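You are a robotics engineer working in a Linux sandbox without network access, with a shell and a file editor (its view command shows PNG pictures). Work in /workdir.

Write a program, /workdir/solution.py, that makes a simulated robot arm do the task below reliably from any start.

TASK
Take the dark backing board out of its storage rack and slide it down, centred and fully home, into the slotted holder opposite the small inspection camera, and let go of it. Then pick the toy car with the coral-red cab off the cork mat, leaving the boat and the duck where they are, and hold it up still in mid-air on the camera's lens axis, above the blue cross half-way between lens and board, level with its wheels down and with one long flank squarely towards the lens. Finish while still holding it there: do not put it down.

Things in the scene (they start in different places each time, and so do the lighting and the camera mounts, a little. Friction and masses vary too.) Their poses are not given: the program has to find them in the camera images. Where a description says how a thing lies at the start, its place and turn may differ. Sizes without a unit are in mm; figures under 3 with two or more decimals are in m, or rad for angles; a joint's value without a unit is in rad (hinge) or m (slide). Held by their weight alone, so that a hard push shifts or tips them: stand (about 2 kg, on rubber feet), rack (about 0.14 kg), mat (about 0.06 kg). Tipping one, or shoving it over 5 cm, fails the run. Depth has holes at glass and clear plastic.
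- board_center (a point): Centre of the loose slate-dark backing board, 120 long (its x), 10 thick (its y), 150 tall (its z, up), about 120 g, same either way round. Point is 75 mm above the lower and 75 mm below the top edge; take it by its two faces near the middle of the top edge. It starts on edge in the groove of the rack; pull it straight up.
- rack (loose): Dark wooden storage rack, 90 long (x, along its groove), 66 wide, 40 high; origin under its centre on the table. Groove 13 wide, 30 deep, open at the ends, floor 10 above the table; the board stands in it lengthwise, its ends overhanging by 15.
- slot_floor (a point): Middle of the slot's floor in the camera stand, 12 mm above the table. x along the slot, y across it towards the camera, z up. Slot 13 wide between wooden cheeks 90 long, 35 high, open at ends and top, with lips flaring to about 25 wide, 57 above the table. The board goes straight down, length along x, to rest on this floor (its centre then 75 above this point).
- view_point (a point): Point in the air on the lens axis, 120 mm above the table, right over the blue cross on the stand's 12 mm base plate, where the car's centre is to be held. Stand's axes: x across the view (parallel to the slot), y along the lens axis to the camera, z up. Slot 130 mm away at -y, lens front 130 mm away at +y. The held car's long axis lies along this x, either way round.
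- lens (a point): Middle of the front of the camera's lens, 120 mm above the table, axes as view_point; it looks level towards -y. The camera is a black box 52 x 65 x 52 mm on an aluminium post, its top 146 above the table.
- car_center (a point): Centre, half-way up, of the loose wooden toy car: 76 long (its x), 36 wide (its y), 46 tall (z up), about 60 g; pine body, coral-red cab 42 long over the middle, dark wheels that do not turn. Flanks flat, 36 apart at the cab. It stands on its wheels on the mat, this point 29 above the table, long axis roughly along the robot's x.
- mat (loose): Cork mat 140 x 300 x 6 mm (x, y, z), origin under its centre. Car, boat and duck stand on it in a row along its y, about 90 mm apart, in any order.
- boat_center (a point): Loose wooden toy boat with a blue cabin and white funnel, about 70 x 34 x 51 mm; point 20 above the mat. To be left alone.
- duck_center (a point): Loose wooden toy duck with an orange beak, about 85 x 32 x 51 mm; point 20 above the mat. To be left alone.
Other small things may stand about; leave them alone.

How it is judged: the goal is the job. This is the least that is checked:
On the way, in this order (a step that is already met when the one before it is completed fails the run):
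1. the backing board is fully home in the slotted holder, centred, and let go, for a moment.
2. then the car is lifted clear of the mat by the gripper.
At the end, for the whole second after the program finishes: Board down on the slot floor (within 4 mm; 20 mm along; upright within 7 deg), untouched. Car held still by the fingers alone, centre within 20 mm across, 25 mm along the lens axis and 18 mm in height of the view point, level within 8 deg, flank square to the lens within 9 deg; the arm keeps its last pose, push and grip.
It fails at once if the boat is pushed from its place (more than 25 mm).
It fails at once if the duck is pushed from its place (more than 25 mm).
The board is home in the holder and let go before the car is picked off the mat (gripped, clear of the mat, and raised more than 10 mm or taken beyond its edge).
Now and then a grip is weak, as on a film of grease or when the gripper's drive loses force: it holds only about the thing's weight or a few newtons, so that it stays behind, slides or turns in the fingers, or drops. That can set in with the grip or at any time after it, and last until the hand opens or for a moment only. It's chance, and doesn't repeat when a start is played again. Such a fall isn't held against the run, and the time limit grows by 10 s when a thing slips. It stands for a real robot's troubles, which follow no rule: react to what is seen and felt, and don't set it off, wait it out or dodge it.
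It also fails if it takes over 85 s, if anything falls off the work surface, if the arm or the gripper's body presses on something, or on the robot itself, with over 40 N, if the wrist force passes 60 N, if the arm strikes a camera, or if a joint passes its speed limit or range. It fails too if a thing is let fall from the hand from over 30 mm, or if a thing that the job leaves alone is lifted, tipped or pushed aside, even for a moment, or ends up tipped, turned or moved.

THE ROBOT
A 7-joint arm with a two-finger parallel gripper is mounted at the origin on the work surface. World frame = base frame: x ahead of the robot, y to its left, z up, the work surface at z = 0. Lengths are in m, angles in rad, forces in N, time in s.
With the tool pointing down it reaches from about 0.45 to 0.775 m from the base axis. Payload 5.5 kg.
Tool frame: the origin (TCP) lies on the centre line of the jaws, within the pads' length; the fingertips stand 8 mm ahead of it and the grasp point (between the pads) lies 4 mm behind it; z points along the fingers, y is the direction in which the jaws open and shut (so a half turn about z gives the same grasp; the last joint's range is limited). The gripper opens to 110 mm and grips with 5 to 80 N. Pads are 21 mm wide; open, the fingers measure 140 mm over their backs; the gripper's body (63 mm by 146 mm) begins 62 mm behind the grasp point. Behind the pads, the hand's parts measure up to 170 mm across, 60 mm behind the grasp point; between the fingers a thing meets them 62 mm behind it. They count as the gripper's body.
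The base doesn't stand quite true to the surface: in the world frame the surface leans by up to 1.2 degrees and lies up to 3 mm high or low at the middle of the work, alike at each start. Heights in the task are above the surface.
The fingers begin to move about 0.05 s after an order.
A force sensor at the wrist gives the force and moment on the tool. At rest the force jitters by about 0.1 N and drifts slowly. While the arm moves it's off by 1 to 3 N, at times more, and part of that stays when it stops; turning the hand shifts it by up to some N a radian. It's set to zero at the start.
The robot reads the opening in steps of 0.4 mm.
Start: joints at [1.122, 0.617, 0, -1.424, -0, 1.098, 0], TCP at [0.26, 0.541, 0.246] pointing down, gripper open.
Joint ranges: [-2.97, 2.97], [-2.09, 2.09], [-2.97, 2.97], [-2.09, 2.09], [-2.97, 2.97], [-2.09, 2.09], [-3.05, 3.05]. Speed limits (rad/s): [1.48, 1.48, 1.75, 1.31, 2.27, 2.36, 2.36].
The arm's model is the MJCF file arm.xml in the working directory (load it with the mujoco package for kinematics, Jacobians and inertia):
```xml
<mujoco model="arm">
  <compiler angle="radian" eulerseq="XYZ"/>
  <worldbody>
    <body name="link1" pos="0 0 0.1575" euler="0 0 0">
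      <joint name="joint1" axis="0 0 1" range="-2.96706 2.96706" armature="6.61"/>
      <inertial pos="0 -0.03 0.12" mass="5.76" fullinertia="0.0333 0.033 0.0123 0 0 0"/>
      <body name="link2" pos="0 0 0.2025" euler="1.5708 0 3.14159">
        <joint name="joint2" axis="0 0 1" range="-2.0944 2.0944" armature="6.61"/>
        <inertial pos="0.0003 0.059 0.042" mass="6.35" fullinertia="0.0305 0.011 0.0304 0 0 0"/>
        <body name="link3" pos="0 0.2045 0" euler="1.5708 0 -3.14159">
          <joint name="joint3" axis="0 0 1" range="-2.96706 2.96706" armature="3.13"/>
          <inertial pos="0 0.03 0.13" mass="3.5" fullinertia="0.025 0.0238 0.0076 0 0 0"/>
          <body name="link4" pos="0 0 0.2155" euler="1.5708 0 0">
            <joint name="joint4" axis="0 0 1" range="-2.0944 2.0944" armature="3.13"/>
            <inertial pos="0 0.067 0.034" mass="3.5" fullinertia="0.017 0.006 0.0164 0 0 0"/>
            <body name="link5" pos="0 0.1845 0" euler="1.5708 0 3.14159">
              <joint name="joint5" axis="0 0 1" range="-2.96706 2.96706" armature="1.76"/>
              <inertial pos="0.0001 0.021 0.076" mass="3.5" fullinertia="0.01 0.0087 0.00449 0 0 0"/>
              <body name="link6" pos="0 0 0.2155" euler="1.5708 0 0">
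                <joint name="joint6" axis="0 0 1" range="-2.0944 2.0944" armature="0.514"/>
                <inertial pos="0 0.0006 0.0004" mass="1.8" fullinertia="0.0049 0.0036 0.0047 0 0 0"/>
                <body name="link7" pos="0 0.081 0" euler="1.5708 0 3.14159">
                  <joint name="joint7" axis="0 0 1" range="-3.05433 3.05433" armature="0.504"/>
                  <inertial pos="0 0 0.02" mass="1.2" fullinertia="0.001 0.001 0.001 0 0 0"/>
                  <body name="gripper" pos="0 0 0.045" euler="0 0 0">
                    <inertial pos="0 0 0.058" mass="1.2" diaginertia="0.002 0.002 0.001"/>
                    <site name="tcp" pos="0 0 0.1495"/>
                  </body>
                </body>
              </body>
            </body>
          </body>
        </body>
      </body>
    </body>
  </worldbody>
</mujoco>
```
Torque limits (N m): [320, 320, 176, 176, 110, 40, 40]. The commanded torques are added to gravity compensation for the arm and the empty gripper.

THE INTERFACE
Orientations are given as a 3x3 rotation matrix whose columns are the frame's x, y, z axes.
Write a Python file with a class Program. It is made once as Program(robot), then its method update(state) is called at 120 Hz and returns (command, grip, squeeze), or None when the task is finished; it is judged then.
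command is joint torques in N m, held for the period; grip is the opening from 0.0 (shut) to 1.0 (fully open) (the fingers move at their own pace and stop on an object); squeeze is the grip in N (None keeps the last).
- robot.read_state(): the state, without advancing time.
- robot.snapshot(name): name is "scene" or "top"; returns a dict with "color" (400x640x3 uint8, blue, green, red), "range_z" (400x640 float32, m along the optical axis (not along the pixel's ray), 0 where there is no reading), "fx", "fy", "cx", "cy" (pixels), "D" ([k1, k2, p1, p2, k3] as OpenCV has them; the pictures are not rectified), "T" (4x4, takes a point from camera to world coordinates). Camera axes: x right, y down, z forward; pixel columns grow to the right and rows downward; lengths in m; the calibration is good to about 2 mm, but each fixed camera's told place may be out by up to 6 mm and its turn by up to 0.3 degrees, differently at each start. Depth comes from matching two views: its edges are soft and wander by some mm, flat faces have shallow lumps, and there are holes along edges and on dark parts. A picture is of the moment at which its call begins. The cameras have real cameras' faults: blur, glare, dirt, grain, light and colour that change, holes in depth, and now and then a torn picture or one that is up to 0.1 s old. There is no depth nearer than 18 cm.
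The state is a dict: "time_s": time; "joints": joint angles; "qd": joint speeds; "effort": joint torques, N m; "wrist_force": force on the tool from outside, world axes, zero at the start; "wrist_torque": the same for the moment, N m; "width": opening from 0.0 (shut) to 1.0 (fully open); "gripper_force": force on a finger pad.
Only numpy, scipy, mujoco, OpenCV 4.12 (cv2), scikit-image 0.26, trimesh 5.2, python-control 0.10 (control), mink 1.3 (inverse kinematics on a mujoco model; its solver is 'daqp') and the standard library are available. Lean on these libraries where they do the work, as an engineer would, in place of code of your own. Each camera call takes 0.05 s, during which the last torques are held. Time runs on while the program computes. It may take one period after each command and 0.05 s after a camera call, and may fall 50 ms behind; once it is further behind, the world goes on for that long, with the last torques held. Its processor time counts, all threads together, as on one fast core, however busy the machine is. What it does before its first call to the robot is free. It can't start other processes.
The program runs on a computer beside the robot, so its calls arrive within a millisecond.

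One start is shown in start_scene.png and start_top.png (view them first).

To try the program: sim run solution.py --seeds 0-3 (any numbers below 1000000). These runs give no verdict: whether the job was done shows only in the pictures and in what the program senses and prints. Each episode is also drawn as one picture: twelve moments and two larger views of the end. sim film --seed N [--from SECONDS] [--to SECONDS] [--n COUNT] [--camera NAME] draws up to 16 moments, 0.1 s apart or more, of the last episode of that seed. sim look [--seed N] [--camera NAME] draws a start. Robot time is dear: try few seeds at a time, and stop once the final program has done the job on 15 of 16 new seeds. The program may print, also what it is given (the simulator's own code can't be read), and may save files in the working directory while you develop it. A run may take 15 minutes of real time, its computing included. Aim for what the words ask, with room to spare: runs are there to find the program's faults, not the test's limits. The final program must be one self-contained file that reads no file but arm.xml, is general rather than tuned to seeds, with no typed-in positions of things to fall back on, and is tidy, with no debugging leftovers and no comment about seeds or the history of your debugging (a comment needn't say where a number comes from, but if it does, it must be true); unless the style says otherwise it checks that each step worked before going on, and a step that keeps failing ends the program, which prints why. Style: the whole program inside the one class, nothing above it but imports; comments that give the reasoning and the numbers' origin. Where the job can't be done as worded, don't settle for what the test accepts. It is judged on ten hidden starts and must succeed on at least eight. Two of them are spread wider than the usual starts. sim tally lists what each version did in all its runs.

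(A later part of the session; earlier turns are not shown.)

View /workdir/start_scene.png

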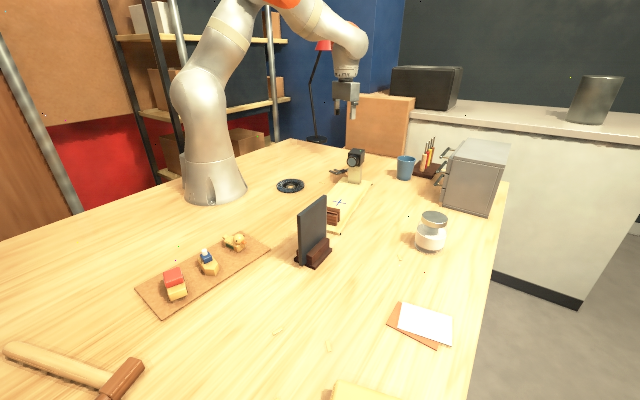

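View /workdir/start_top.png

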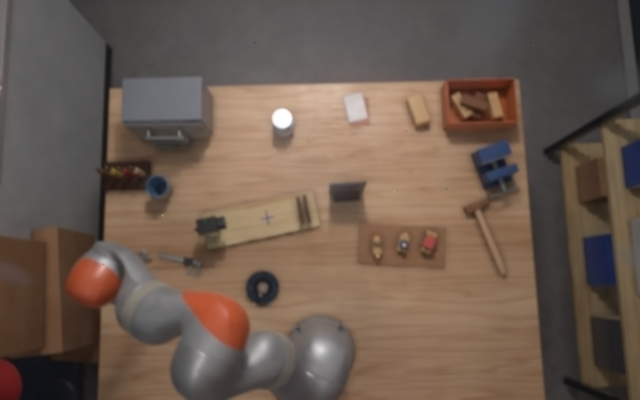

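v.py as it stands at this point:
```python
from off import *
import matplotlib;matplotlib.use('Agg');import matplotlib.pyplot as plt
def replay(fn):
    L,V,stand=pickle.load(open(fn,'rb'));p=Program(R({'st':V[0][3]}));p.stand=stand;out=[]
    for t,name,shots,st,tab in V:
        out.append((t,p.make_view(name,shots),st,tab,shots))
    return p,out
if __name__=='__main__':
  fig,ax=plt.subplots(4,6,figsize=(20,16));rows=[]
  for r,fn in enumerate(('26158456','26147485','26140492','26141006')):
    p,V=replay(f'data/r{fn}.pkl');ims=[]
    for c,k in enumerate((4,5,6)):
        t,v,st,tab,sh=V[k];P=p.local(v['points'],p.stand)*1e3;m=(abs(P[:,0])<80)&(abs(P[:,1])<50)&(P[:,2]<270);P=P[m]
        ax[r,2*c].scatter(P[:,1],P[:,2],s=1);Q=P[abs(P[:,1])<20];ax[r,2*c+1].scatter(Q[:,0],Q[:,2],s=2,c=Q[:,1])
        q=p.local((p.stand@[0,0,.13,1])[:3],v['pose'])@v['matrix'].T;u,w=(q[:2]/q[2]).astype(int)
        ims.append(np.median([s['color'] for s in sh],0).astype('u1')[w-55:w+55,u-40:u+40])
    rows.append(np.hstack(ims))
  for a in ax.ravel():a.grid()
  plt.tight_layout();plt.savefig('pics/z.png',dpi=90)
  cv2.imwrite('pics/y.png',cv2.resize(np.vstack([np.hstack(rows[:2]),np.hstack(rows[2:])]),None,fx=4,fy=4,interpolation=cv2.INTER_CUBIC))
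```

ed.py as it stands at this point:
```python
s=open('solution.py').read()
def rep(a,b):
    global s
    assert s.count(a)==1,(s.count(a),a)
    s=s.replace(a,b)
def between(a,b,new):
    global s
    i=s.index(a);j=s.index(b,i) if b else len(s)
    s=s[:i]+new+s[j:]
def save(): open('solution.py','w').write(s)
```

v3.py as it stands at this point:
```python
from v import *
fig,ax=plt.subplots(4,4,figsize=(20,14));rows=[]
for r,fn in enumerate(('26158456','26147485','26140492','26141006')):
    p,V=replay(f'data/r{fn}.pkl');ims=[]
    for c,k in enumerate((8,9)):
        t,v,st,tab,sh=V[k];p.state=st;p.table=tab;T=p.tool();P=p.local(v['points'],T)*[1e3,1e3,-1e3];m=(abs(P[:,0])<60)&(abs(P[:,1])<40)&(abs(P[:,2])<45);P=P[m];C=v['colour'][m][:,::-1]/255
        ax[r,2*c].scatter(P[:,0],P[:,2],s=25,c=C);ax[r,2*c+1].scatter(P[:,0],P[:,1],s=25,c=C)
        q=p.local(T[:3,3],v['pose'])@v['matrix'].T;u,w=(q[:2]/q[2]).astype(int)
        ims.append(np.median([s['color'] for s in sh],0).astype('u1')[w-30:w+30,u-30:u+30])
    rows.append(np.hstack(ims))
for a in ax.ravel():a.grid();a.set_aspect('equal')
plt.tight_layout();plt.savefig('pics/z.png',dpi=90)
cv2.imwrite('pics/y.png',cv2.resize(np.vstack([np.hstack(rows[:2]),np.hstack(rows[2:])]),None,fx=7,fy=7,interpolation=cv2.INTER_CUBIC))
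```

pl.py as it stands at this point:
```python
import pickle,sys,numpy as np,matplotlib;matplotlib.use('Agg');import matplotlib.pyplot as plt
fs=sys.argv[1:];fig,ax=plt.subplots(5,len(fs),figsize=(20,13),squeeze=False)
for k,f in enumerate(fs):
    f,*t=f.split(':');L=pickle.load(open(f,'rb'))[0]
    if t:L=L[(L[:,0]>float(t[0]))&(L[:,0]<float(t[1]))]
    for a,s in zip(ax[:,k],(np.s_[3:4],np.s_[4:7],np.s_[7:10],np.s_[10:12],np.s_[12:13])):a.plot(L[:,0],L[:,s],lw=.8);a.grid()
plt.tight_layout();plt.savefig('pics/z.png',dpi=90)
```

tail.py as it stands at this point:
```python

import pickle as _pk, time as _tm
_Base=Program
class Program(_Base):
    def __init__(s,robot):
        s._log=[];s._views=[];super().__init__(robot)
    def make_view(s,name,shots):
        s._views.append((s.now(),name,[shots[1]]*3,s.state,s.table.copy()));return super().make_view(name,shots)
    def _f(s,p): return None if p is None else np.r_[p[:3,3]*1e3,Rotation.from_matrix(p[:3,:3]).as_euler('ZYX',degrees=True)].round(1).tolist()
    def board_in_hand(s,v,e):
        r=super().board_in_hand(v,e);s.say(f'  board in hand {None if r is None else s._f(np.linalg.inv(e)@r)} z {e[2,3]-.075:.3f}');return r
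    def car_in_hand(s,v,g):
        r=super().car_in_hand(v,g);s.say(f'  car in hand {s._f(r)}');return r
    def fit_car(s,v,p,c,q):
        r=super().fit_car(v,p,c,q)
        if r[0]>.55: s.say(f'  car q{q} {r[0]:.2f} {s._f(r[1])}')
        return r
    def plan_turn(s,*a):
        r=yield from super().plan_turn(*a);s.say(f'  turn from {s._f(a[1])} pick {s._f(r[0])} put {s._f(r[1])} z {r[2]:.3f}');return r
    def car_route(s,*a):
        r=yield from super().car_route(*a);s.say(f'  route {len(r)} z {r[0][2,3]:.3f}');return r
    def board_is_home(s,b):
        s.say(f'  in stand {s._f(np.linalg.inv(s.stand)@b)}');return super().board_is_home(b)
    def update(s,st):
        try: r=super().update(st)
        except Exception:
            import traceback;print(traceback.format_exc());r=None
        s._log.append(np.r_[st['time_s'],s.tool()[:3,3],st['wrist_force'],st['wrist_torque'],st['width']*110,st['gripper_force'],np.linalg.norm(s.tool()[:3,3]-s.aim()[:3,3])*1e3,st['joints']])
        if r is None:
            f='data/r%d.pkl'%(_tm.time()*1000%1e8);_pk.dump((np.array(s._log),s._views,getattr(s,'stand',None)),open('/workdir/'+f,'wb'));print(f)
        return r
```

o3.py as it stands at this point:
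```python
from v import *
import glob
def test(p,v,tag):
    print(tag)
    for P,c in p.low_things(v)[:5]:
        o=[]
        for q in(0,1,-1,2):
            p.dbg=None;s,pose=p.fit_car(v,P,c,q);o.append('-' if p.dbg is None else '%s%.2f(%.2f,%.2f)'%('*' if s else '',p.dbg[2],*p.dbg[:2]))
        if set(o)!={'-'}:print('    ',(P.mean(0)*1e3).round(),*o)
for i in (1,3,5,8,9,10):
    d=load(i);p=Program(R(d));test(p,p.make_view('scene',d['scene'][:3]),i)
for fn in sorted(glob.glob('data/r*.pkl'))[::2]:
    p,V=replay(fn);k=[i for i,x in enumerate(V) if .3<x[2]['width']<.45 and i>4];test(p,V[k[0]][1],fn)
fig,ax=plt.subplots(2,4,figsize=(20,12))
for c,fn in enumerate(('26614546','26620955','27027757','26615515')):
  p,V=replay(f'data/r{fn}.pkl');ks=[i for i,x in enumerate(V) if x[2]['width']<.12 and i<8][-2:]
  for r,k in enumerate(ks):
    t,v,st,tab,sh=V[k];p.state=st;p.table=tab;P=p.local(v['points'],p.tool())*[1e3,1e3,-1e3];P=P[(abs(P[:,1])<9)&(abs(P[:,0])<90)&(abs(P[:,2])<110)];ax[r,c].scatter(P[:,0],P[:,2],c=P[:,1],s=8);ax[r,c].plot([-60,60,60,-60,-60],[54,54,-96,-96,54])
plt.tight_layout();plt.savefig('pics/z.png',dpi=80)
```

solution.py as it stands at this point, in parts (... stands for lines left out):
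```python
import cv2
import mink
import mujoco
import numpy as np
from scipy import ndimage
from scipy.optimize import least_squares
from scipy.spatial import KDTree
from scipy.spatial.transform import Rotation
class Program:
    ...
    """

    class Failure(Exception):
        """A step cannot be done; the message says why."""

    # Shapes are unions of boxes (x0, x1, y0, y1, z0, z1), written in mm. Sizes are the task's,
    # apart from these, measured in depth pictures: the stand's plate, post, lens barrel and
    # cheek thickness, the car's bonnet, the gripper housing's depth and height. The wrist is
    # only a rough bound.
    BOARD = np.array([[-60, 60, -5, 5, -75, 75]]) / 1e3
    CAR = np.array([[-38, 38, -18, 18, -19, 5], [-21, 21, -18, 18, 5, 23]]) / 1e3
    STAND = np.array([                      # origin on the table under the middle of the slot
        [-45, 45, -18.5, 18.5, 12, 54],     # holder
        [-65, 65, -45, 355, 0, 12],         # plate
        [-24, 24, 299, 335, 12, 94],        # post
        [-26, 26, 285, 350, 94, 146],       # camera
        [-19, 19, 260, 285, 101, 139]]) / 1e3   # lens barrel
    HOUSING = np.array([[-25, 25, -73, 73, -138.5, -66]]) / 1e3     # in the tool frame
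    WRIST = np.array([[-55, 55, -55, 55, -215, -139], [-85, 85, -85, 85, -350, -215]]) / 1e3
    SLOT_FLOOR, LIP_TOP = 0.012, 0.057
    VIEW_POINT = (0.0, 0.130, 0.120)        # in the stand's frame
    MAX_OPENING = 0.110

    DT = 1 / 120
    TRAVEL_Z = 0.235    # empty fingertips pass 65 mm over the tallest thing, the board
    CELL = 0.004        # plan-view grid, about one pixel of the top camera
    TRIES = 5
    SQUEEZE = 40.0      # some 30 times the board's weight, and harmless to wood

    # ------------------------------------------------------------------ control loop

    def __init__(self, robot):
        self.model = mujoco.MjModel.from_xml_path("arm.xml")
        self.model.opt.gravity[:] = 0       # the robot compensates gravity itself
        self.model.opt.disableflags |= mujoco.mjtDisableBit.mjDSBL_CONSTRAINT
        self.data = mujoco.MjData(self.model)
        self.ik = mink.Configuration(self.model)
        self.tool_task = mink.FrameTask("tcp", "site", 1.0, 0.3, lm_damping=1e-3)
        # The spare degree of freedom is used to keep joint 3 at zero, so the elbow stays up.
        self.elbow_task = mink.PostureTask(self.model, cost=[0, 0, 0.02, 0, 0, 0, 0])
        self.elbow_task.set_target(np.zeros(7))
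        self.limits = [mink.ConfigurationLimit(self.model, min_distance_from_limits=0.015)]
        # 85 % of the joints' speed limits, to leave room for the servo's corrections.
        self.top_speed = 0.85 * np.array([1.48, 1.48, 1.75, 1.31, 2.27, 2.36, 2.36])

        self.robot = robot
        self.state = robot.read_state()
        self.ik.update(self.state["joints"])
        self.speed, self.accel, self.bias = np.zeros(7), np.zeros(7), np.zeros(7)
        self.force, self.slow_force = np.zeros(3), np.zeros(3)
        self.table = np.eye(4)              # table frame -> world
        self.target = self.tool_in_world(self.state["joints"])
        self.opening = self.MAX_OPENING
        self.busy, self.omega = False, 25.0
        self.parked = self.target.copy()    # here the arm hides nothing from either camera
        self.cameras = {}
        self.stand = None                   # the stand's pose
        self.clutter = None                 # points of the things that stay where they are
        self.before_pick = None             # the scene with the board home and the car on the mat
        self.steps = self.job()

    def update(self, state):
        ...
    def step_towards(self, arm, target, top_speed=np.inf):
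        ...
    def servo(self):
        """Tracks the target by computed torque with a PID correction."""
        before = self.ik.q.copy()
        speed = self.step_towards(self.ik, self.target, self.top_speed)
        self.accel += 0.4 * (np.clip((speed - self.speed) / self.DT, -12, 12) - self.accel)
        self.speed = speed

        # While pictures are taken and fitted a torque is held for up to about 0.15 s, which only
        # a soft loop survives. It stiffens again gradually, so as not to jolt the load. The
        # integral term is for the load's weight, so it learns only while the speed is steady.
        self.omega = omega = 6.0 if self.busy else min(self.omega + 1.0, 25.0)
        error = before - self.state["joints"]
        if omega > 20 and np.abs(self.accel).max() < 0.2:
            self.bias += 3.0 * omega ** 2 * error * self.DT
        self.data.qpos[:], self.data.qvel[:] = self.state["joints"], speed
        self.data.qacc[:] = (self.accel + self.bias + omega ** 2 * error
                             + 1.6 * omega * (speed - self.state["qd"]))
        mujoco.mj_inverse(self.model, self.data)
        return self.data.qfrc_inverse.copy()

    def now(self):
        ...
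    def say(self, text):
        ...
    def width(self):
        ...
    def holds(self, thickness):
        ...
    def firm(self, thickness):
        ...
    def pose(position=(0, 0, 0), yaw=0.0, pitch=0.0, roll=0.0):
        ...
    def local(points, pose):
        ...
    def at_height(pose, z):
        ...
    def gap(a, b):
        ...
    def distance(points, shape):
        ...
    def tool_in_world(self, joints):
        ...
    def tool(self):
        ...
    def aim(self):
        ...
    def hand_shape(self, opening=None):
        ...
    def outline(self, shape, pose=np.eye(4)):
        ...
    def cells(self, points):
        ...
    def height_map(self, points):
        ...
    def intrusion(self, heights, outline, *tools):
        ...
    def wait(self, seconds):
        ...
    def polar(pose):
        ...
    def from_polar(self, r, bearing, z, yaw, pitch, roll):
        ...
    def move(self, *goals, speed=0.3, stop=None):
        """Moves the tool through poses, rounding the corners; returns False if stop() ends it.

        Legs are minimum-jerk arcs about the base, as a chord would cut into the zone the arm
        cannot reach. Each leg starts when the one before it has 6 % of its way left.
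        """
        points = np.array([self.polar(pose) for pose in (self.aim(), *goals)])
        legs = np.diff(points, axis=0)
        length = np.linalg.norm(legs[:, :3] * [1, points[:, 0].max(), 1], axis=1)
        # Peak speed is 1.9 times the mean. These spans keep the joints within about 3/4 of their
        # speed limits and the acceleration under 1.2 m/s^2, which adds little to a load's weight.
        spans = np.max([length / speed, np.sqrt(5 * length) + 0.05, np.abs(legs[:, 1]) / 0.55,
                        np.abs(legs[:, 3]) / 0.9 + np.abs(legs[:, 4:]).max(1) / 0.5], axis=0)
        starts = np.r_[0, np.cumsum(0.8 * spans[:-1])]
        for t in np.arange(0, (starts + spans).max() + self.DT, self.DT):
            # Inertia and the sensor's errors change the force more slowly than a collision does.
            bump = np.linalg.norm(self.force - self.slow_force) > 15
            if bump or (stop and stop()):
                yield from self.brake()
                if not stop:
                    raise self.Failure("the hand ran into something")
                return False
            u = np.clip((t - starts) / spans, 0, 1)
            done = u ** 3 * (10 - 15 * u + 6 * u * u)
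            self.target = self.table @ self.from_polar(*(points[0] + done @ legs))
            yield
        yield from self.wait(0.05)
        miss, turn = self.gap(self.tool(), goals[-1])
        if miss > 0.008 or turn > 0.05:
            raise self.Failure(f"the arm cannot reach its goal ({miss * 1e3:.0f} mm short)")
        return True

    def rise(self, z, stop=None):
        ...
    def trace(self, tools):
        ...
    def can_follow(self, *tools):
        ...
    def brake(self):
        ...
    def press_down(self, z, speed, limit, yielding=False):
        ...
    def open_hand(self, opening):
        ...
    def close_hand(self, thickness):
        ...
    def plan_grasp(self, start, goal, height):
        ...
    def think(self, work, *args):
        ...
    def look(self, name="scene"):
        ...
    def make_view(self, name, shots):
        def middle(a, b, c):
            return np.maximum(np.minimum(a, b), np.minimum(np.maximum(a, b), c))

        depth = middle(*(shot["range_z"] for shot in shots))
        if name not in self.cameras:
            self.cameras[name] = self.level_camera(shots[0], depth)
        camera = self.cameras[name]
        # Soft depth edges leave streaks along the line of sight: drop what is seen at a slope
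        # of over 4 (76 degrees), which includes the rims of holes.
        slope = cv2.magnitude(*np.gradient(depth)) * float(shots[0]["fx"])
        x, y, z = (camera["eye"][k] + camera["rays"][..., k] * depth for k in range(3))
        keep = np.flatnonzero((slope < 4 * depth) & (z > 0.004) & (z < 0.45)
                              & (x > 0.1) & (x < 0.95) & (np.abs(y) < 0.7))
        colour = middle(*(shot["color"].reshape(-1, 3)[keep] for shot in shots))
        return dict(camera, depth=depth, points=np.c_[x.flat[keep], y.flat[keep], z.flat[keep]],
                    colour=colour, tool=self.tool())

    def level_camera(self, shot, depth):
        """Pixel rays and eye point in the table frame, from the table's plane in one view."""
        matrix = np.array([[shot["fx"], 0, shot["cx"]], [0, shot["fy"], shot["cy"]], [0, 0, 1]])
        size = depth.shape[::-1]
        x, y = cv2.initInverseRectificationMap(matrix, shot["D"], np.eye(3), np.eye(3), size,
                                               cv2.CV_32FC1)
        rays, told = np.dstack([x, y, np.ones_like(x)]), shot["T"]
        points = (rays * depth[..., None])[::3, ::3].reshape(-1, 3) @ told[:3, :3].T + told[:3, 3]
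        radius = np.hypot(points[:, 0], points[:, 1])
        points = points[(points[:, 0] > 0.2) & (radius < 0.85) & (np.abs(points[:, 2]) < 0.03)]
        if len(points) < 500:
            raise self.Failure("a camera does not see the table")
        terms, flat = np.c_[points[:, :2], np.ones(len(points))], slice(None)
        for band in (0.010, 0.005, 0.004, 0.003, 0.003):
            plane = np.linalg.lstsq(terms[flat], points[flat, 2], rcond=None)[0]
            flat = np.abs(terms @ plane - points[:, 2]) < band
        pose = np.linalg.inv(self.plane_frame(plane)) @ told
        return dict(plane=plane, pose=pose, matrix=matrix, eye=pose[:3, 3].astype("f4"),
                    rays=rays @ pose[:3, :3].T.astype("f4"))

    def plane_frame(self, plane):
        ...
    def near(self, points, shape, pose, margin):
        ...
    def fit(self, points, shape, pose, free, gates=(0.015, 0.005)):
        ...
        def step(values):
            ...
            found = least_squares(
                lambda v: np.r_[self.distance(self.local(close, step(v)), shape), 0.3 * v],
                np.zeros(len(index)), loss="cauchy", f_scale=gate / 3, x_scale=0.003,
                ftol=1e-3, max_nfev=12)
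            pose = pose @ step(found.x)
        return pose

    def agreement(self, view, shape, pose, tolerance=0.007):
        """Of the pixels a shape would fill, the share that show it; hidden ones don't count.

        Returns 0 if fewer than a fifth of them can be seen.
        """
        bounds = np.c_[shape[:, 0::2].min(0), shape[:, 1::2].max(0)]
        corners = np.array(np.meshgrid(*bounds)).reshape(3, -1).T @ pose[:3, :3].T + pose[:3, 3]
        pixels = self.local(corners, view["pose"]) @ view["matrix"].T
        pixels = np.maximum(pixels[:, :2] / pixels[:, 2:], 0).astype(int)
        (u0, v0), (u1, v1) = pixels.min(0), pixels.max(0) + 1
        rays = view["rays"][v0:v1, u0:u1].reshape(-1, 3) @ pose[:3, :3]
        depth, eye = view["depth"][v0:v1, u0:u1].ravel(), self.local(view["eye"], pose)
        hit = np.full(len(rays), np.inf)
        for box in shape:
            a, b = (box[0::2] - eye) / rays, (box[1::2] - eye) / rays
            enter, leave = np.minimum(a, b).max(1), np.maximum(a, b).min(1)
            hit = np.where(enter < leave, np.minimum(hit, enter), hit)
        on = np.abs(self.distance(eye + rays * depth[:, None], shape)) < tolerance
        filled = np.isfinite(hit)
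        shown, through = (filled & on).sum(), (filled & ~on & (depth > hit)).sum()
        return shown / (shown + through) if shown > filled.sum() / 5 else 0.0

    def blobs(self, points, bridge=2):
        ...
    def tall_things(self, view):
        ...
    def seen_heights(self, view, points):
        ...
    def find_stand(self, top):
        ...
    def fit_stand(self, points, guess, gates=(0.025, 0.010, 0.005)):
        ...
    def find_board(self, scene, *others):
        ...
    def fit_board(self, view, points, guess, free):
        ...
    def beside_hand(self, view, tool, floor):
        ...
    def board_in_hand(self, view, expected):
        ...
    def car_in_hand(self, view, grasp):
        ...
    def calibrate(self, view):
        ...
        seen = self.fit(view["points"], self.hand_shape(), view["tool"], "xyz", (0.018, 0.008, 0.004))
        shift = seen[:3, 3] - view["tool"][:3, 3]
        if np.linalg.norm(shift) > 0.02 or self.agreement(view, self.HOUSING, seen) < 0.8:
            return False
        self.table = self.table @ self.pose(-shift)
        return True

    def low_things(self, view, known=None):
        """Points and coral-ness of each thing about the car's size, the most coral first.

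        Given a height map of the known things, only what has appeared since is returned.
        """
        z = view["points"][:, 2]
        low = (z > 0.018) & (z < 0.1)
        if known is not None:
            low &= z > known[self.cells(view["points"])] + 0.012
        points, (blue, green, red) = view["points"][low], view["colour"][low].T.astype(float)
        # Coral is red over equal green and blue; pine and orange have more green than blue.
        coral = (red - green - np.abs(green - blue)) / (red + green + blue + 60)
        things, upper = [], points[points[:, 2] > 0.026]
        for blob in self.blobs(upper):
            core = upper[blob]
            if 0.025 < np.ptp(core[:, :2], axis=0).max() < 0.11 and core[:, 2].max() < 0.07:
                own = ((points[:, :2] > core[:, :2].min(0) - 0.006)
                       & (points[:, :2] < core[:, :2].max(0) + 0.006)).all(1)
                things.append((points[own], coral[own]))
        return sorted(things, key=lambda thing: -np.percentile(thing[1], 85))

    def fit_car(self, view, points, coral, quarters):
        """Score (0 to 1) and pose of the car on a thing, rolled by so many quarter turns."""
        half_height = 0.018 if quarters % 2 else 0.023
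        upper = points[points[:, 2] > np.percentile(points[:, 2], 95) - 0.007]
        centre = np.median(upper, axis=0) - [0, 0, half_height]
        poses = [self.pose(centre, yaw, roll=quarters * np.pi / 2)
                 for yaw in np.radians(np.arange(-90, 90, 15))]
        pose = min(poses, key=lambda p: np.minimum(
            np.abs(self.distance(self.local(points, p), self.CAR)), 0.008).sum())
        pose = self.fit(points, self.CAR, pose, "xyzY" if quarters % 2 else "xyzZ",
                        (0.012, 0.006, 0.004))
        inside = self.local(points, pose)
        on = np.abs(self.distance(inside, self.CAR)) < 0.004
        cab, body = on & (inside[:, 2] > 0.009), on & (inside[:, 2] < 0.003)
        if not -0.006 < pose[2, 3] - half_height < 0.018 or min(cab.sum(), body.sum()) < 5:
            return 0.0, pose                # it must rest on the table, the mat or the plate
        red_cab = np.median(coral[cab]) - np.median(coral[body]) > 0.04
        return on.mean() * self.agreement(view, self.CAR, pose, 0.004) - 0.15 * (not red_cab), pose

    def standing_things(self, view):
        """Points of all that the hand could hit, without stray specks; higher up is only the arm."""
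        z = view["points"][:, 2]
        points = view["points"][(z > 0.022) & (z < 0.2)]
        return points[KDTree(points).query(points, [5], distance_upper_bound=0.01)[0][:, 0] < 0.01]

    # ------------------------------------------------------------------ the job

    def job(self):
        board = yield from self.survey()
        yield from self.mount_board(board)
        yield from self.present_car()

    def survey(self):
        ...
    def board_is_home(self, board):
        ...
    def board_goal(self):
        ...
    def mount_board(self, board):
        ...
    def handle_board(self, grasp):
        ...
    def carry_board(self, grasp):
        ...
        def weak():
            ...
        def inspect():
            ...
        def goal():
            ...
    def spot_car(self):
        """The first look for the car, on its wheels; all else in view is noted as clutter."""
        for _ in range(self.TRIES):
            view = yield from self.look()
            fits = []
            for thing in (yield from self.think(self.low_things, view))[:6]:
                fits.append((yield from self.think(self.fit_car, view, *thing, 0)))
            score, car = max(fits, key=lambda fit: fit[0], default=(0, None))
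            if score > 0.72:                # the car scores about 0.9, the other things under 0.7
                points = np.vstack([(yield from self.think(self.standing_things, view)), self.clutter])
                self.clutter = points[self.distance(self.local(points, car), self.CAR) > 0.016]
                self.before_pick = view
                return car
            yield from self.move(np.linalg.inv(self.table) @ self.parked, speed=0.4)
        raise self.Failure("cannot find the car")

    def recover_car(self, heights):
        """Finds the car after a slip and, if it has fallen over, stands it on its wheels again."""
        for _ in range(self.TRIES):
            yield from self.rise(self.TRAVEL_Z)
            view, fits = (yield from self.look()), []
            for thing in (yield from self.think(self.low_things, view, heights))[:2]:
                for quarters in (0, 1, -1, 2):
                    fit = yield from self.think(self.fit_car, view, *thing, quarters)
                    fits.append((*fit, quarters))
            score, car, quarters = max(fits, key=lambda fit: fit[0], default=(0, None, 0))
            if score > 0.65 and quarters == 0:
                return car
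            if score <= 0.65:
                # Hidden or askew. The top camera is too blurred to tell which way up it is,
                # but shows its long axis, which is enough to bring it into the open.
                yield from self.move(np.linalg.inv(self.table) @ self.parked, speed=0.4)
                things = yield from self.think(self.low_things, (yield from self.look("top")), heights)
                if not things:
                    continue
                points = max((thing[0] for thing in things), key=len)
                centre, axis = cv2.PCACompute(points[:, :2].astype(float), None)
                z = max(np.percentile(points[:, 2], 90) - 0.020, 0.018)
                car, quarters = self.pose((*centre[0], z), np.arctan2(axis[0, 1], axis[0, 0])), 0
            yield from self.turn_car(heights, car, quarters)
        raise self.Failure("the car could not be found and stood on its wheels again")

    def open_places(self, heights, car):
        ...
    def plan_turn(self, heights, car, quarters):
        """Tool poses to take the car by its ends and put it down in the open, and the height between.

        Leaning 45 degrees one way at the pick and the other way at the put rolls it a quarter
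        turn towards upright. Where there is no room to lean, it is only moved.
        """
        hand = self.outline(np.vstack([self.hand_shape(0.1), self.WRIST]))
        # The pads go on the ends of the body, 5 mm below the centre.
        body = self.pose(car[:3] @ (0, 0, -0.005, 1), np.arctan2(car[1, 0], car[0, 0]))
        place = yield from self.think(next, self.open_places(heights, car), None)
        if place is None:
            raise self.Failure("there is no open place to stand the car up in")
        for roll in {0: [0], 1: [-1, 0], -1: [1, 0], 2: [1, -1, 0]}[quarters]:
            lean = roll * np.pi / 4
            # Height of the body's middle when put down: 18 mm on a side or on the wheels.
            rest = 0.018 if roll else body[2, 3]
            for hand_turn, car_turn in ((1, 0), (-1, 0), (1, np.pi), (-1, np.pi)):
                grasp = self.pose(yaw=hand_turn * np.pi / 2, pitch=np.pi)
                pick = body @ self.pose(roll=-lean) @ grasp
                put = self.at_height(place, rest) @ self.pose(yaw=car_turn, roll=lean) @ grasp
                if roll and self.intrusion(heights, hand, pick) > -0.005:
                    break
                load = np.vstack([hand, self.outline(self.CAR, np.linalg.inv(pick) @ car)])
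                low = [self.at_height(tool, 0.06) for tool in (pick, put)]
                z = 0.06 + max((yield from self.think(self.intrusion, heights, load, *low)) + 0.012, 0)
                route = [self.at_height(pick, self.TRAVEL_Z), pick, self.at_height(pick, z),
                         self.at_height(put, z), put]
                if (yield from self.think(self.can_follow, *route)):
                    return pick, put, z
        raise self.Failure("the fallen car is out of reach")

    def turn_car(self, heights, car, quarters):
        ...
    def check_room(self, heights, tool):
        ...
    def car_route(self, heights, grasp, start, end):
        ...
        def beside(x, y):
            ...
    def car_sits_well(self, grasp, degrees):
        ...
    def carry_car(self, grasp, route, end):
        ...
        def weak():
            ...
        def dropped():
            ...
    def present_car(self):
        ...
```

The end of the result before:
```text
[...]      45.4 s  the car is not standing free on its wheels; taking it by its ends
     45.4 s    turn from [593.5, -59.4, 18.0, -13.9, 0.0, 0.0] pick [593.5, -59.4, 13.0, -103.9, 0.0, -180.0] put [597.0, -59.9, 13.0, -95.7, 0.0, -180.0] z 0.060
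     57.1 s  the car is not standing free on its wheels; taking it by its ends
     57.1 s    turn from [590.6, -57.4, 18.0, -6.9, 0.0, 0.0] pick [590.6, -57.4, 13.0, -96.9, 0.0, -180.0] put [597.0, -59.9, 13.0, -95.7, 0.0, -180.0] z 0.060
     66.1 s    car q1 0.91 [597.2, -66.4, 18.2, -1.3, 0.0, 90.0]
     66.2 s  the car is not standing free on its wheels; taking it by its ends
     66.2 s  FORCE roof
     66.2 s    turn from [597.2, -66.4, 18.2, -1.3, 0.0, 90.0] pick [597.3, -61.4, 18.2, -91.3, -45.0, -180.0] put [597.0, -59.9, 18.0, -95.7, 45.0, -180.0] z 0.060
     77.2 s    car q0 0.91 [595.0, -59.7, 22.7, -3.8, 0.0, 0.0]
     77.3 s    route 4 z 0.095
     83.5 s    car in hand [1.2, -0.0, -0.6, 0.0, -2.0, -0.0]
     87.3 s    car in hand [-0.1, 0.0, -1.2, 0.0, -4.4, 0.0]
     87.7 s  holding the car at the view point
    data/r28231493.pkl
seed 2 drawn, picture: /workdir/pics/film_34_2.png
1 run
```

```bash
cd /workdir; cat > v6.py <<'E'
from v import *
fig,ax=plt.subplots(4,4,figsize=(20,15));ims=[];keep=[]
for c,(fn,tt,xy) in enumerate((('28004735',38,(.612,-.296)),('28231493',41.8,(.597,-.06)),('28231493',53.6,(.597,-.06)),('28231493',66,(.597,-.06)))):
    p,V=replay(f'data/r{fn}.pkl');t,v,st,tab,sh=min((x for x in V if x[1]['eye'][2]<1),key=lambda x:abs(x[0]-tt));print(t)
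    T=p.pose((*xy,0),np.arctan2(xy[1],xy[0]));P=p.local(v['points'],T)*1e3;m=(abs(P[:,0])<60)&(abs(P[:,1])<50)&(P[:,2]<70);P=P[m];C=v['colour'][m][:,::-1]/255
    ax[0,c].scatter(P[:,0],P[:,1],c=C,s=20);ax[1,c].scatter(P[:,1],P[:,2],c=C,s=20);ax[2,c].scatter(P[:,0],P[:,2],c=C,s=20)
    q=p.local(T[:3,3],v['pose'])@v['matrix'].T;u,w=(q[:2]/q[2]).astype(int);ims.append(sh[0]['color'][w-45:w+25,u-35:u+35])
for k,fn in enumerate(('28004735','28231493')):
    L=pickle.load(open(f'data/r{fn}.pkl','rb'))[0];ax[3,k].plot(L[1:,0],np.diff(L[:,13:],axis=0)/np.diff(L[:,0])[:,None]/[1.48,1.48,1.75,1.31,2.27,2.36,2.36]);ax[3,k].legend(list('1234567'));ax[3,k+2].plot(L[:,0],L[:,12])
plt.tight_layout();plt.savefig('pics/z.png',dpi=90);cv2.imwrite('pics/y.png',cv2.resize(np.hstack(ims),None,fx=6,fy=6,interpolation=cv2.INTER_CUBIC))
E
python v6.py
```

View /workdir/pics/z.png

View /workdir/pics/y.png

```text
37.9333
41.5
54.2917
66.0667
```

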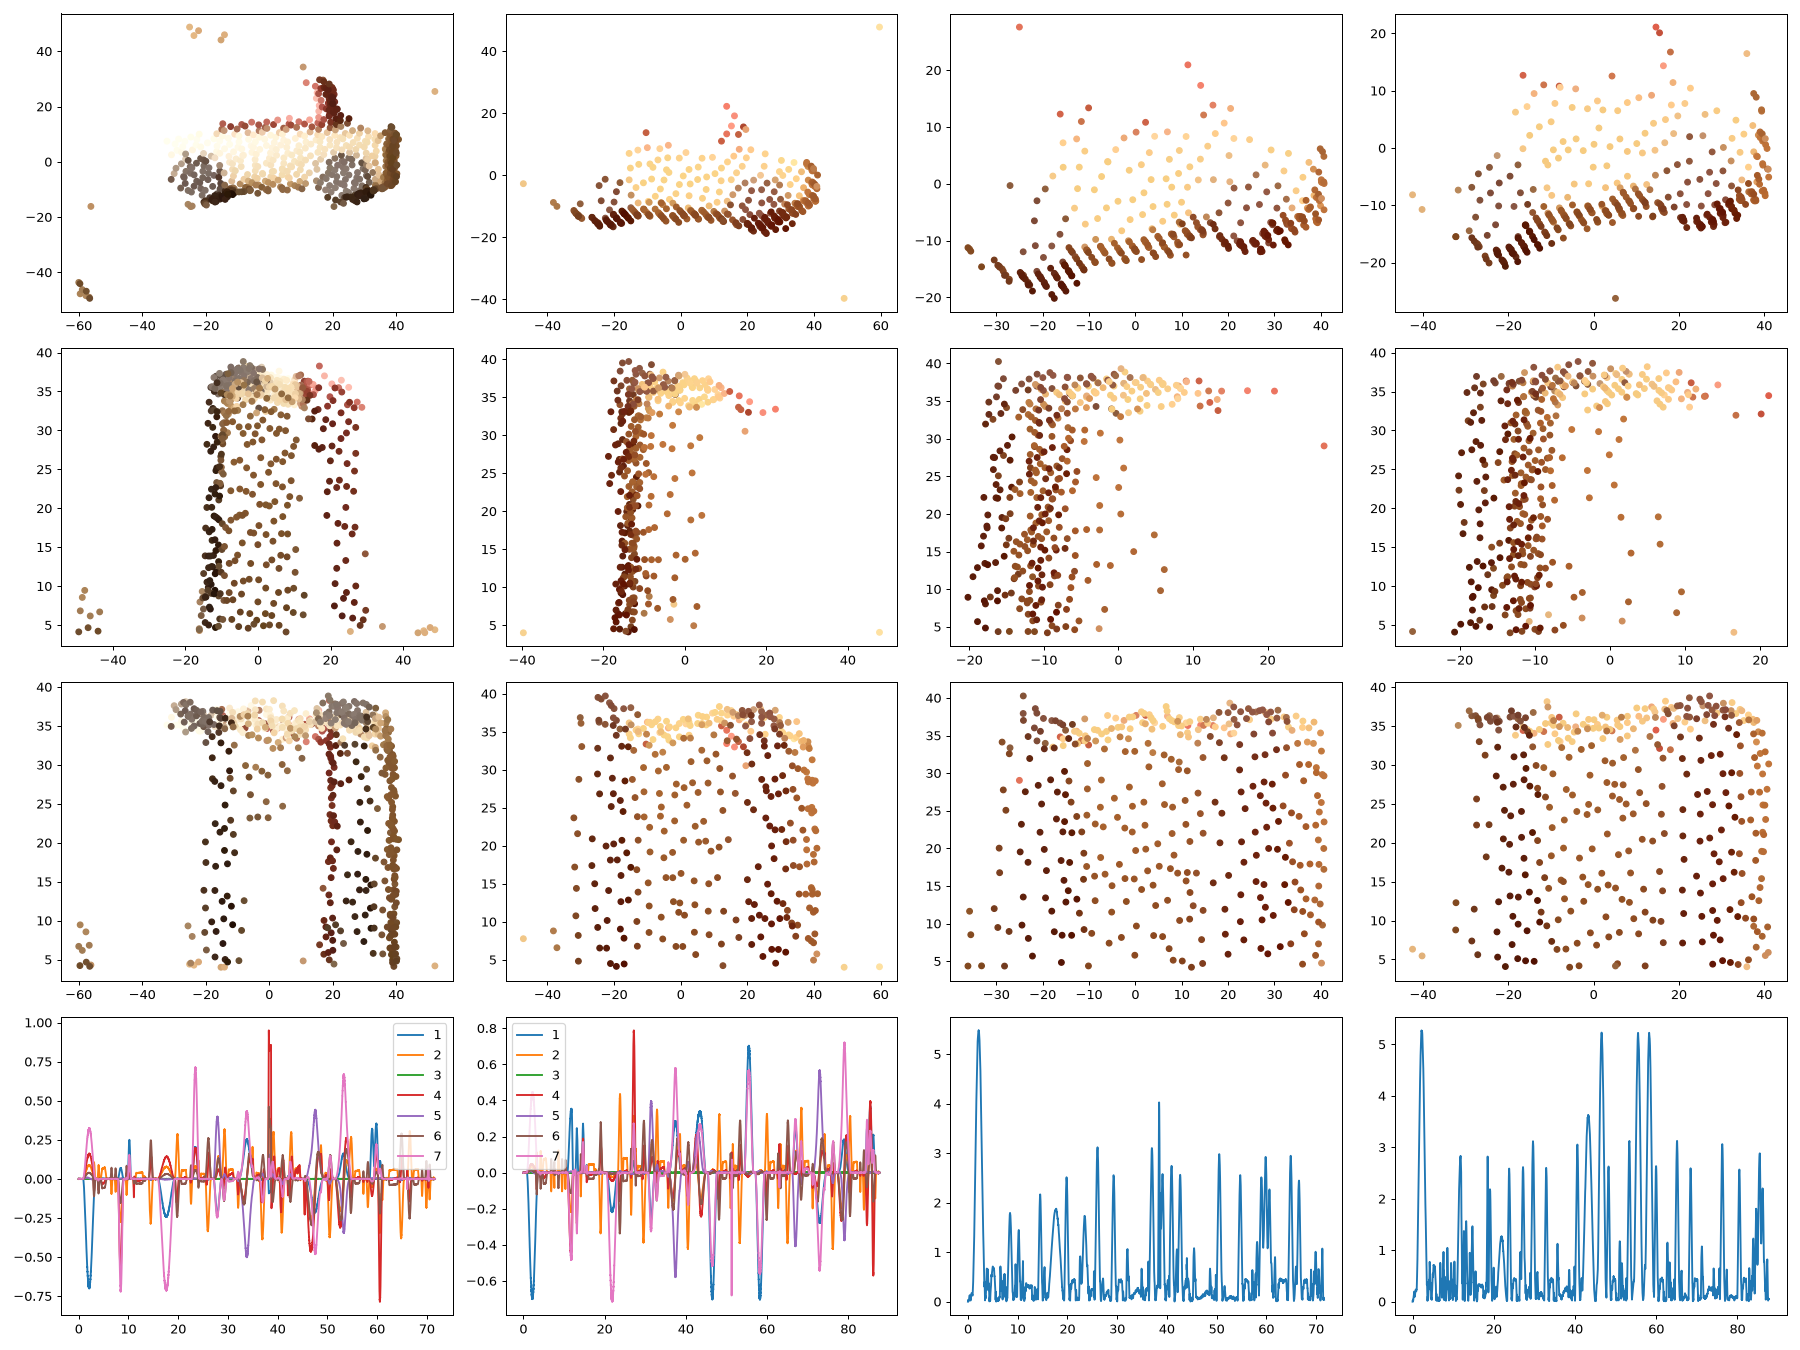

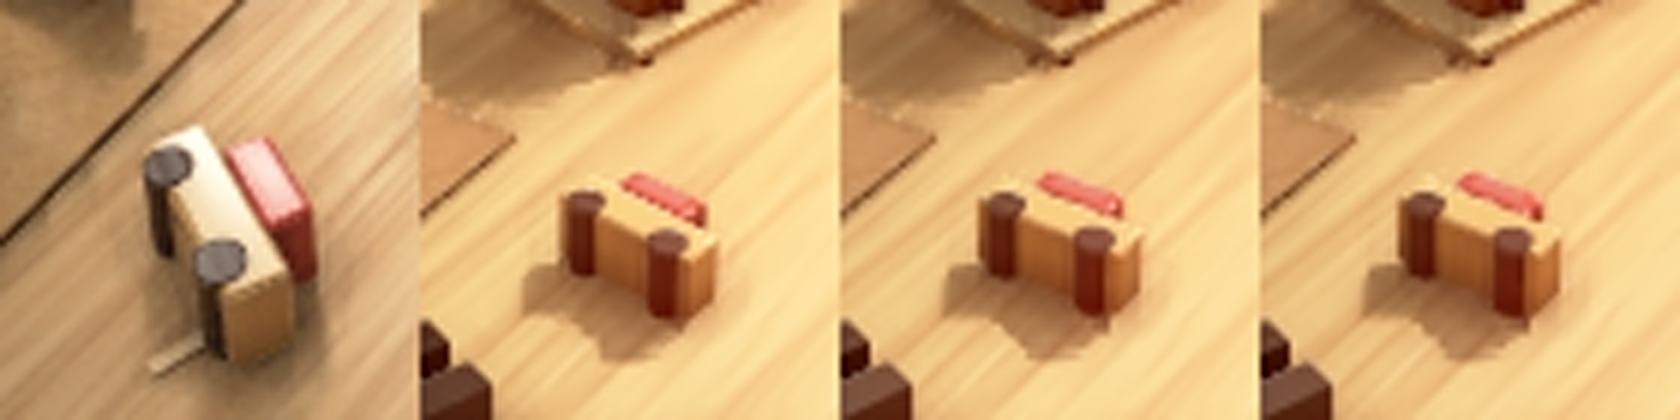

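```bash
cd /workdir; python - <<'E'
from ed import *
rep("    CAR = np.array([[-38, 38, -18, 18, -19, 5], [-21, 21, -18, 18, 5, 23]]) / 1e3\n","""    CAR = np.array([[-21, 21, -18, 18, 5, 23], [-38, 38, -18, 18, -17, 5],      # cab, body
                    [-29, -17, -18, 18, -23, -17], [17, 29, -18, 18, -23, -17]]) / 1e3   # wheels
""")
rep("the car's bonnet, the gripper housing's depth and height. The wrist is\n    # only a rough bound.","the car's body and wheels, the gripper housing's depth and height. The\n    # wrist is only a rough bound.")
between("        # 85 % of the joints'","\n        self.robot = robot","")
rep("    DT = 1 / 120\n","    SPEED_LIMITS = np.array([1.48, 1.48, 1.75, 1.31, 2.27, 2.36, 2.36])\n\n    DT = 1 / 120\n")
rep("    MAX_OPENING = 0.110\n\n","    MAX_OPENING = 0.110\n")
rep("        speed = self.step_towards(self.ik, self.target, self.top_speed)\n","        # The servo can overshoot a sudden cap by about a tenth of the limit.\n        speed = self.step_towards(self.ik, self.target, 0.78 * self.SPEED_LIMITS)\n")
rep("        for t in np.arange(0, (starts + spans).max() + self.DT, self.DT):\n","        t, pace = 0.0, 1.0\n        while t < (starts + spans).max():\n")
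rep("            u = np.clip((t - starts) / spans, 0, 1)\n","""            # Near full stretch the elbow needs more speed than the spans allow for: slow the clock.
            share = np.max(np.abs(self.speed) / self.SPEED_LIMITS)
            pace = np.clip(pace + np.clip(0.5 * (0.72 - share), -0.05, 0.02), 0.2, 1.0)
            t += pace * self.DT
            u = np.clip((t - starts) / spans, 0, 1)
""")
between("        colour = middle(*(shot[\"color\"].reshape","    def level_camera",'''        # Coral is red over equal green and blue; pine and orange have more green than blue.
        blue, green, red = cv2.split(middle(*(shot["color"] for shot in shots)).astype("i2"))
        coral = red - green - np.abs(green - blue)
        return dict(camera, depth=depth, coral=coral, tool=self.tool(), pixels=keep,
                    points=np.c_[x.flat[keep], y.flat[keep], z.flat[keep]])

''')
between("    def agreement","    def blobs",'''    def render(self, view, shape, pose):
        """The picture's window round a shape, and the depth of each of its boxes in it (or inf)."""
        bounds = np.c_[shape[:, 0::2].min(0), shape[:, 1::2].max(0)]
        corners = np.array(np.meshgrid(*bounds)).reshape(3, -1).T @ pose[:3, :3].T + pose[:3, 3]
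        pixels = self.local(corners, view["pose"]) @ view["matrix"].T
        pixels = np.maximum(pixels[:, :2] / pixels[:, 2:], 0).astype(int)
        (u0, v0), (u1, v1) = pixels.min(0), pixels.max(0) + 1
        rays = view["rays"][v0:v1, u0:u1].reshape(-1, 3) @ pose[:3, :3]
        eye, depths = self.local(view["eye"], pose), []
        for box in shape:
            a, b = (box[0::2] - eye) / rays, (box[1::2] - eye) / rays
            enter, leave = np.minimum(a, b).max(1), np.maximum(a, b).min(1)
            depths.append(np.where(enter < leave, enter, np.inf))
        return np.s_[v0:v1, u0:u1], np.array(depths)

    def agreement(self, view, shape, pose, tolerance=0.007):
        """Of the pixels a shape would fill, the share that show it; hidden ones don't count.

        Returns 0 if fewer than a fifth of them can be seen.
        """
        window, depths = self.render(view, shape, pose)
        hit, depth = depths.min(0), view["depth"][window].ravel()
        points = view["eye"] + view["rays"][window].reshape(-1, 3) * depth[:, None]
        on = np.abs(self.distance(self.local(points, pose), shape)) < tolerance
        filled = np.isfinite(hit)
        shown, through = (filled & on).sum(), (filled & ~on & (depth > hit)).sum()
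        return shown / (shown + through) if shown > filled.sum() / 5 else 0.0

''')
between("    def low_things","    def standing_things",'''    def low_things(self, view, known=None):
        """The points of each thing about the car's size, the most coral first.

        Given a height map of the known things, only what has appeared since is returned.
        """
        z = view["points"][:, 2]
        low = (z > 0.018) & (z < 0.1)
        if known is not None:
            low &= z > known[self.cells(view["points"])] + 0.012
        points, coral = view["points"][low], view["coral"].flat[view["pixels"][low]]
        things, upper = [], points[points[:, 2] > 0.026]
        for blob in self.blobs(upper):
            core = upper[blob]
            if 0.025 < np.ptp(core[:, :2], axis=0).max() < 0.11 and core[:, 2].max() < 0.07:
                own = ((points[:, :2] > core[:, :2].min(0) - 0.006)
                       & (points[:, :2] < core[:, :2].max(0) + 0.006)).all(1)
                things.append((np.percentile(coral[own], 85), points[own]))
        return [thing for _, thing in sorted(things, key=lambda thing: -thing[0])]

    def fit_car(self, view, points, quarters):
        """Score (up to 1) and pose of the car on a thing, rolled by so many quarter turns."""
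        half_height = 0.018 if quarters % 2 else 0.023
        upper = points[points[:, 2] > np.percentile(points[:, 2], 95) - 0.007]
        centre = np.median(upper, axis=0) - [0, 0, half_height]
        # Its far side is not seen, so the true centre may lie some way off sideways.
        few, guesses = points[::1 + len(points) // 150], []
        for yaw in np.radians(np.arange(-180, 180, 15) if quarters % 2 else np.arange(-90, 90, 15)):
            guesses += [self.pose(centre, yaw) @ self.pose((0, side, 0), roll=quarters * np.pi / 2)
                        for side in (-0.006, 0, 0.006, 0.012)]
        guesses.sort(key=lambda guess: np.minimum(
            np.abs(self.distance(self.local(few, guess), self.CAR)), 0.006).sum())
        poses = [self.fit(points, self.CAR, guess, "xyzY" if quarters % 2 else "xyzZ", (0.010, 0.004))
                 for guess in guesses[:3]]
        return max(((self.car_score(view, points, pose), pose) for pose in poses
                    if -0.006 < pose[2, 3] - half_height < 0.018),  # on the table, mat or plate
                   key=lambda fit: fit[0], default=(0.0, None))

    def car_score(self, view, points, pose):
        """How well the shape fits, less up to 0.3 if the cab is not more coral than the body."""
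        window, depths = self.render(view, self.CAR, pose)
        coral, part = view["coral"][window].ravel(), depths.argmin(0)
        filled = np.isfinite(depths.min(0))
        cab, body = coral[filled & (part == 0)], coral[filled & (part == 1)]
        red = np.mean(cab > np.percentile(body, 80)) if len(cab) and len(body) else 0.0
        explained = np.mean(np.abs(self.distance(self.local(points, pose), self.CAR)) < 0.004)
        return explained * self.agreement(view, self.CAR, pose, 0.004) - 0.3 * (1 - red)

''')
rep("self.fit_car, view, *thing, 0)","self.fit_car, view, thing, 0)")
rep("self.fit_car, view, *thing, quarters)","self.fit_car, view, thing, quarters)")
rep("for quarters in (0, 1, -1, 2):","for quarters in (0, 1, 2):")
rep("{0: [0], 1: [-1, 0], -1: [1, 0], 2: [1, -1, 0]}[quarters]","([0], [-1, 0], [1, -1, 0])[quarters]")
rep("points = max((thing[0] for thing in things), key=len)","points = max(things, key=len)")
rep("- 0.020, 0.018)","- 0.020, 0.023)")
save()
t=open('tail.py').read().replace("fit_car(s,v,p,c,q)","fit_car(s,v,p,q)").replace("fit_car(v,p,c,q)","fit_car(v,p,q)");open('tail.py','w').write(t)
E
cat > o3.py <<'E'
from v import *
import glob
def test(p,v,tag,Q,n):
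    print(tag,end=' ')
    for P in p.low_things(v)[:n]:
        for q in Q:
            t=time.time();s,pose=p.fit_car(v,P,q);t=time.time()-t
            print('| q%d %.2f'%(q,s),*( [f(pose)[:4].tolist(),int(t*1e3)] if s>.55 else []),end=' ')
    print()
for i in range(12):
    d=load(i);p=Program(R(d));test(p,p.make_view('scene',d['scene'][:3]),i,[0],6)
for fn in sorted(glob.glob('data/r*.pkl')):
    p,V=replay(fn);k=[i for i,x in enumerate(V) if .3<x[2]['width']<.45 and i>4];test(p,V[k[0]][1],fn,[0],6)
for fn,tt in (('28004735',38),('28004735',42),('28231493',41.8),('28231493',54.3),('28231493',66),('27670760',26.2),('27639194',25.9),('27569631',39)):
    p,V=replay(f'data/r{fn}.pkl');t,v,st,tab,sh=min((x for x in V if x[1]['eye'][2]<1),key=lambda x:abs(x[0]-tt))
    v0=V[[i for i,x in enumerate(V) if .38<x[2]['width']<.45 and i>4][1]][1];car=max((p.fit_car(v0,t,0) for t in p.low_things(v0)[:4]),key=lambda x:x[0])[1];P=p.standing_things(v0);h=p.height_map(P[p.distance(p.local(P,car),p.CAR)>.016])
    lt=p.low_things;p.low_things=lambda v:lt(v,h);test(p,v,fn,[0,1,2],2)
E
OMP_NUM_THREADS=1 python o3.py
```

```text
0 | q0 0.93 [405.4, -418.0, 29.2, 9.2] 98 | q0 0.47 | q0 0.00 | q0 0.00 | q0 0.28 | q0 0.52 
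1 | q0 0.58 [412.6, -218.3, 27.9, 69.0] 109 | q0 0.00 | q0 0.46 | q0 0.25 | q0 0.30 | q0 0.00 
2 | q0 0.85 [434.8, -68.4, 27.1, -4.5] 46 | q0 0.45 | q0 0.00 | q0 0.34 | q0 0.29 | q0 0.00 
3 | q0 0.92 [432.7, -198.5, 27.7, 19.9] 69 | q0 0.52 | q0 0.00 | q0 0.40 | q0 -0.08 | q0 0.30 
4 | q0 0.91 [450.5, -164.0, 28.7, 6.5] 76 | q0 0.64 [533.8, 49.5, 28.0, -13.8] 69 | q0 0.00 | q0 0.33 | q0 0.36 | q0 0.42 
5 | q0 0.92 [426.7, -306.7, 28.5, 10.5] 88 | q0 0.00 | q0 0.49 | q0 0.36 | q0 0.30 | q0 0.00 
6 | q0 0.92 [379.9, -247.2, 28.6, -14.2] 94 | q0 0.68 [462.2, 30.6, 27.3, -5.8] 47 | q0 0.00 | q0 0.29 | q0 0.00 | q0 0.29 
7 | q0 0.90 [416.9, -113.2, 27.8, 1.3] 72 | q0 0.00 | q0 0.53 | q0 0.19 | q0 0.32 | q0 0.35 
8 | q0 0.87 [527.8, -330.0, 29.0, 11.5] 107 | q0 0.48 | q0 0.00 | q0 0.39 | q0 -0.08 | q0 -0.26 
9 | q0 0.92 [469.1, -292.1, 28.4, 6.9] 91 | q0 0.00 | q0 0.52 | q0 0.34 | q0 0.44 | q0 0.31 
10 | q0 0.89 [488.4, -399.4, 29.0, 35.6] 99 | q0 0.00 | q0 0.76 [525.1, -13.4, 26.6, -10.4] 56 | q0 0.25 | q0 0.35 | q0 0.00 
11 | q0 0.77 [426.1, -133.8, 30.0, 71.0] 54 | q0 0.43 | q0 0.00 | q0 0.00 | q0 0.00 | q0 0.28 
data/r26140492.pkl | q0 0.92 [427.2, -61.7, 27.6, 9.8] 67 | q0 0.00 | q0 0.16 | q0 0.39 | q0 0.00 | q0 0.30 
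data/r26141006.pkl | q0 0.90 [433.2, -198.0, 28.0, 19.5] 76 | q0 0.27 | q0 0.00 | q0 0.32 | q0 -0.07 | q0 0.29 
data/r26147485.pkl | q0 0.92 [411.4, -215.9, 28.6, -23.2] 75 | q0 0.00 | q0 0.25 | q0 0.32 | q0 0.22 | q0 0.00 
data/r26158456.pkl | q0 0.94 [405.7, -418.0, 28.8, 8.9] 135 | q0 0.00 | q0 0.38 | q0 0.00 | q0 0.52 | q0 0.27 
data/r26614546.pkl | q0 0.90 [417.3, -113.3, 28.2, 1.1] 77 | q0 0.00 | q0 0.00 | q0 0.00 | q0 0.18 | q0 0.00 
data/r26615515.pkl | q0 0.90 [380.4, -246.9, 28.4, -13.7] 93 | q0 0.00 | q0 0.30 | q0 0.00 | q0 0.00 | q0 0.26 
data/r26618076.pkl | q0 0.90 [451.4, -163.8, 28.8, 6.7] 141 | q0 0.00 | q0 0.00 | q0 0.00 | q0 0.37 | q0 0.33 
data/r26620955.pkl | q0 0.91 [426.7, -306.7, 28.4, 10.9] 115 | q0 0.00 | q0 0.00 | q0 0.14 | q0 0.38 | q0 0.26 
data/r27027757.pkl | q0 0.91 [469.4, -292.2, 28.1, 6.6] 99 | q0 0.00 | q0 0.00 | q0 0.32 | q0 0.43 | q0 0.26 
data/r27312247.pkl | q0 0.89 [412.3, -214.5, 28.3, -27.9] 80 | q0 0.00 | q0 0.15 | q0 0.29 | q0 0.24 | q0 0.50 
data/r27444625.pkl | q0 0.90 [470.1, -291.9, 28.1, 6.8] 127 | q0 0.00 | q0 0.00 | q0 0.31 | q0 0.00 | q0 0.28 
data/r27550738.pkl | q0 0.91 [424.8, -129.4, 29.7, 19.4] 92 | q0 0.00 | q0 0.00 | q0 0.37 | q0 0.30 | q0 0.60 [85.9, -11.6, 28.3, 85.8] 77 
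data/r27569631.pkl | q0 0.91 [488.3, -399.6, 29.1, 35.9] 96 | q0 0.00 | q0 0.21 | q0 0.40 | q0 0.34 | q0 0.27 
data/r27639194.pkl | q0 0.91 [433.0, -197.8, 28.8, 20.5] 64 | q0 0.00 | q0 0.00 | q0 0.25 | q0 -0.08 | q0 0.27 
data/r27670760.pkl | q0 0.91 [427.1, -62.7, 27.3, 10.0] 71 | q0 0.26 | q0 0.18 | q0 0.38 | q0 0.00 | q0 0.25 
data/r27826673.pkl | q0 0.90 [488.5, -399.4, 28.8, 35.4] 96 | q0 0.00 | q0 0.23 | q0 0.00 | q0 0.34 | q0 0.27 
data/r28004735.pkl | q0 0.88 [488.0, -399.6, 29.3, 35.0] 94 | q0 0.00 | q0 0.00 | q0 0.00 | q0 0.35 | q0 0.25 
data/r28231493.pkl | q0 0.88 [427.2, -61.5, 27.4, 9.0] 64 | q0 0.29 | q0 0.00 | q0 0.38 | q0 0.33 | q0 -0.10 
28004735 | q0 0.00 | q1 0.95 [614.9, -289.7, 17.7, 156.8] 132 | q2 0.55 
28004735 | q0 0.00 | q1 0.95 [614.8, -290.0, 17.9, 159.1] 129 | q2 0.55 [615.4, -290.1, 18.6, -25.0] 114 
28231493 | q0 0.00 | q1 0.70 [596.7, -68.0, 18.4, -5.3] 95 | q2 0.60 [598.0, -55.5, 18.8, -6.1] 87 
28231493 | q0 0.00 | q1 0.69 [598.9, -66.4, 18.9, 2.6] 83 | q2 0.58 [598.2, -53.9, 19.5, 2.5] 82 
28231493 | q0 0.00 | q1 0.69 [598.3, -66.8, 18.0, -1.9] 86 | q2 0.60 [598.1, -55.4, 18.5, 0.8] 90 
27670760 | q0 0.42 | q1 0.00 | q2 0.00 
27639194 | q0 0.87 [494.0, 166.5, 34.6, -11.6] 63 | q1 0.00 | q2 0.00 
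27569631 | q0 0.92 [678.3, -28.3, 21.9, -18.3] 98 | q1 0.46 | q2 0.18
```

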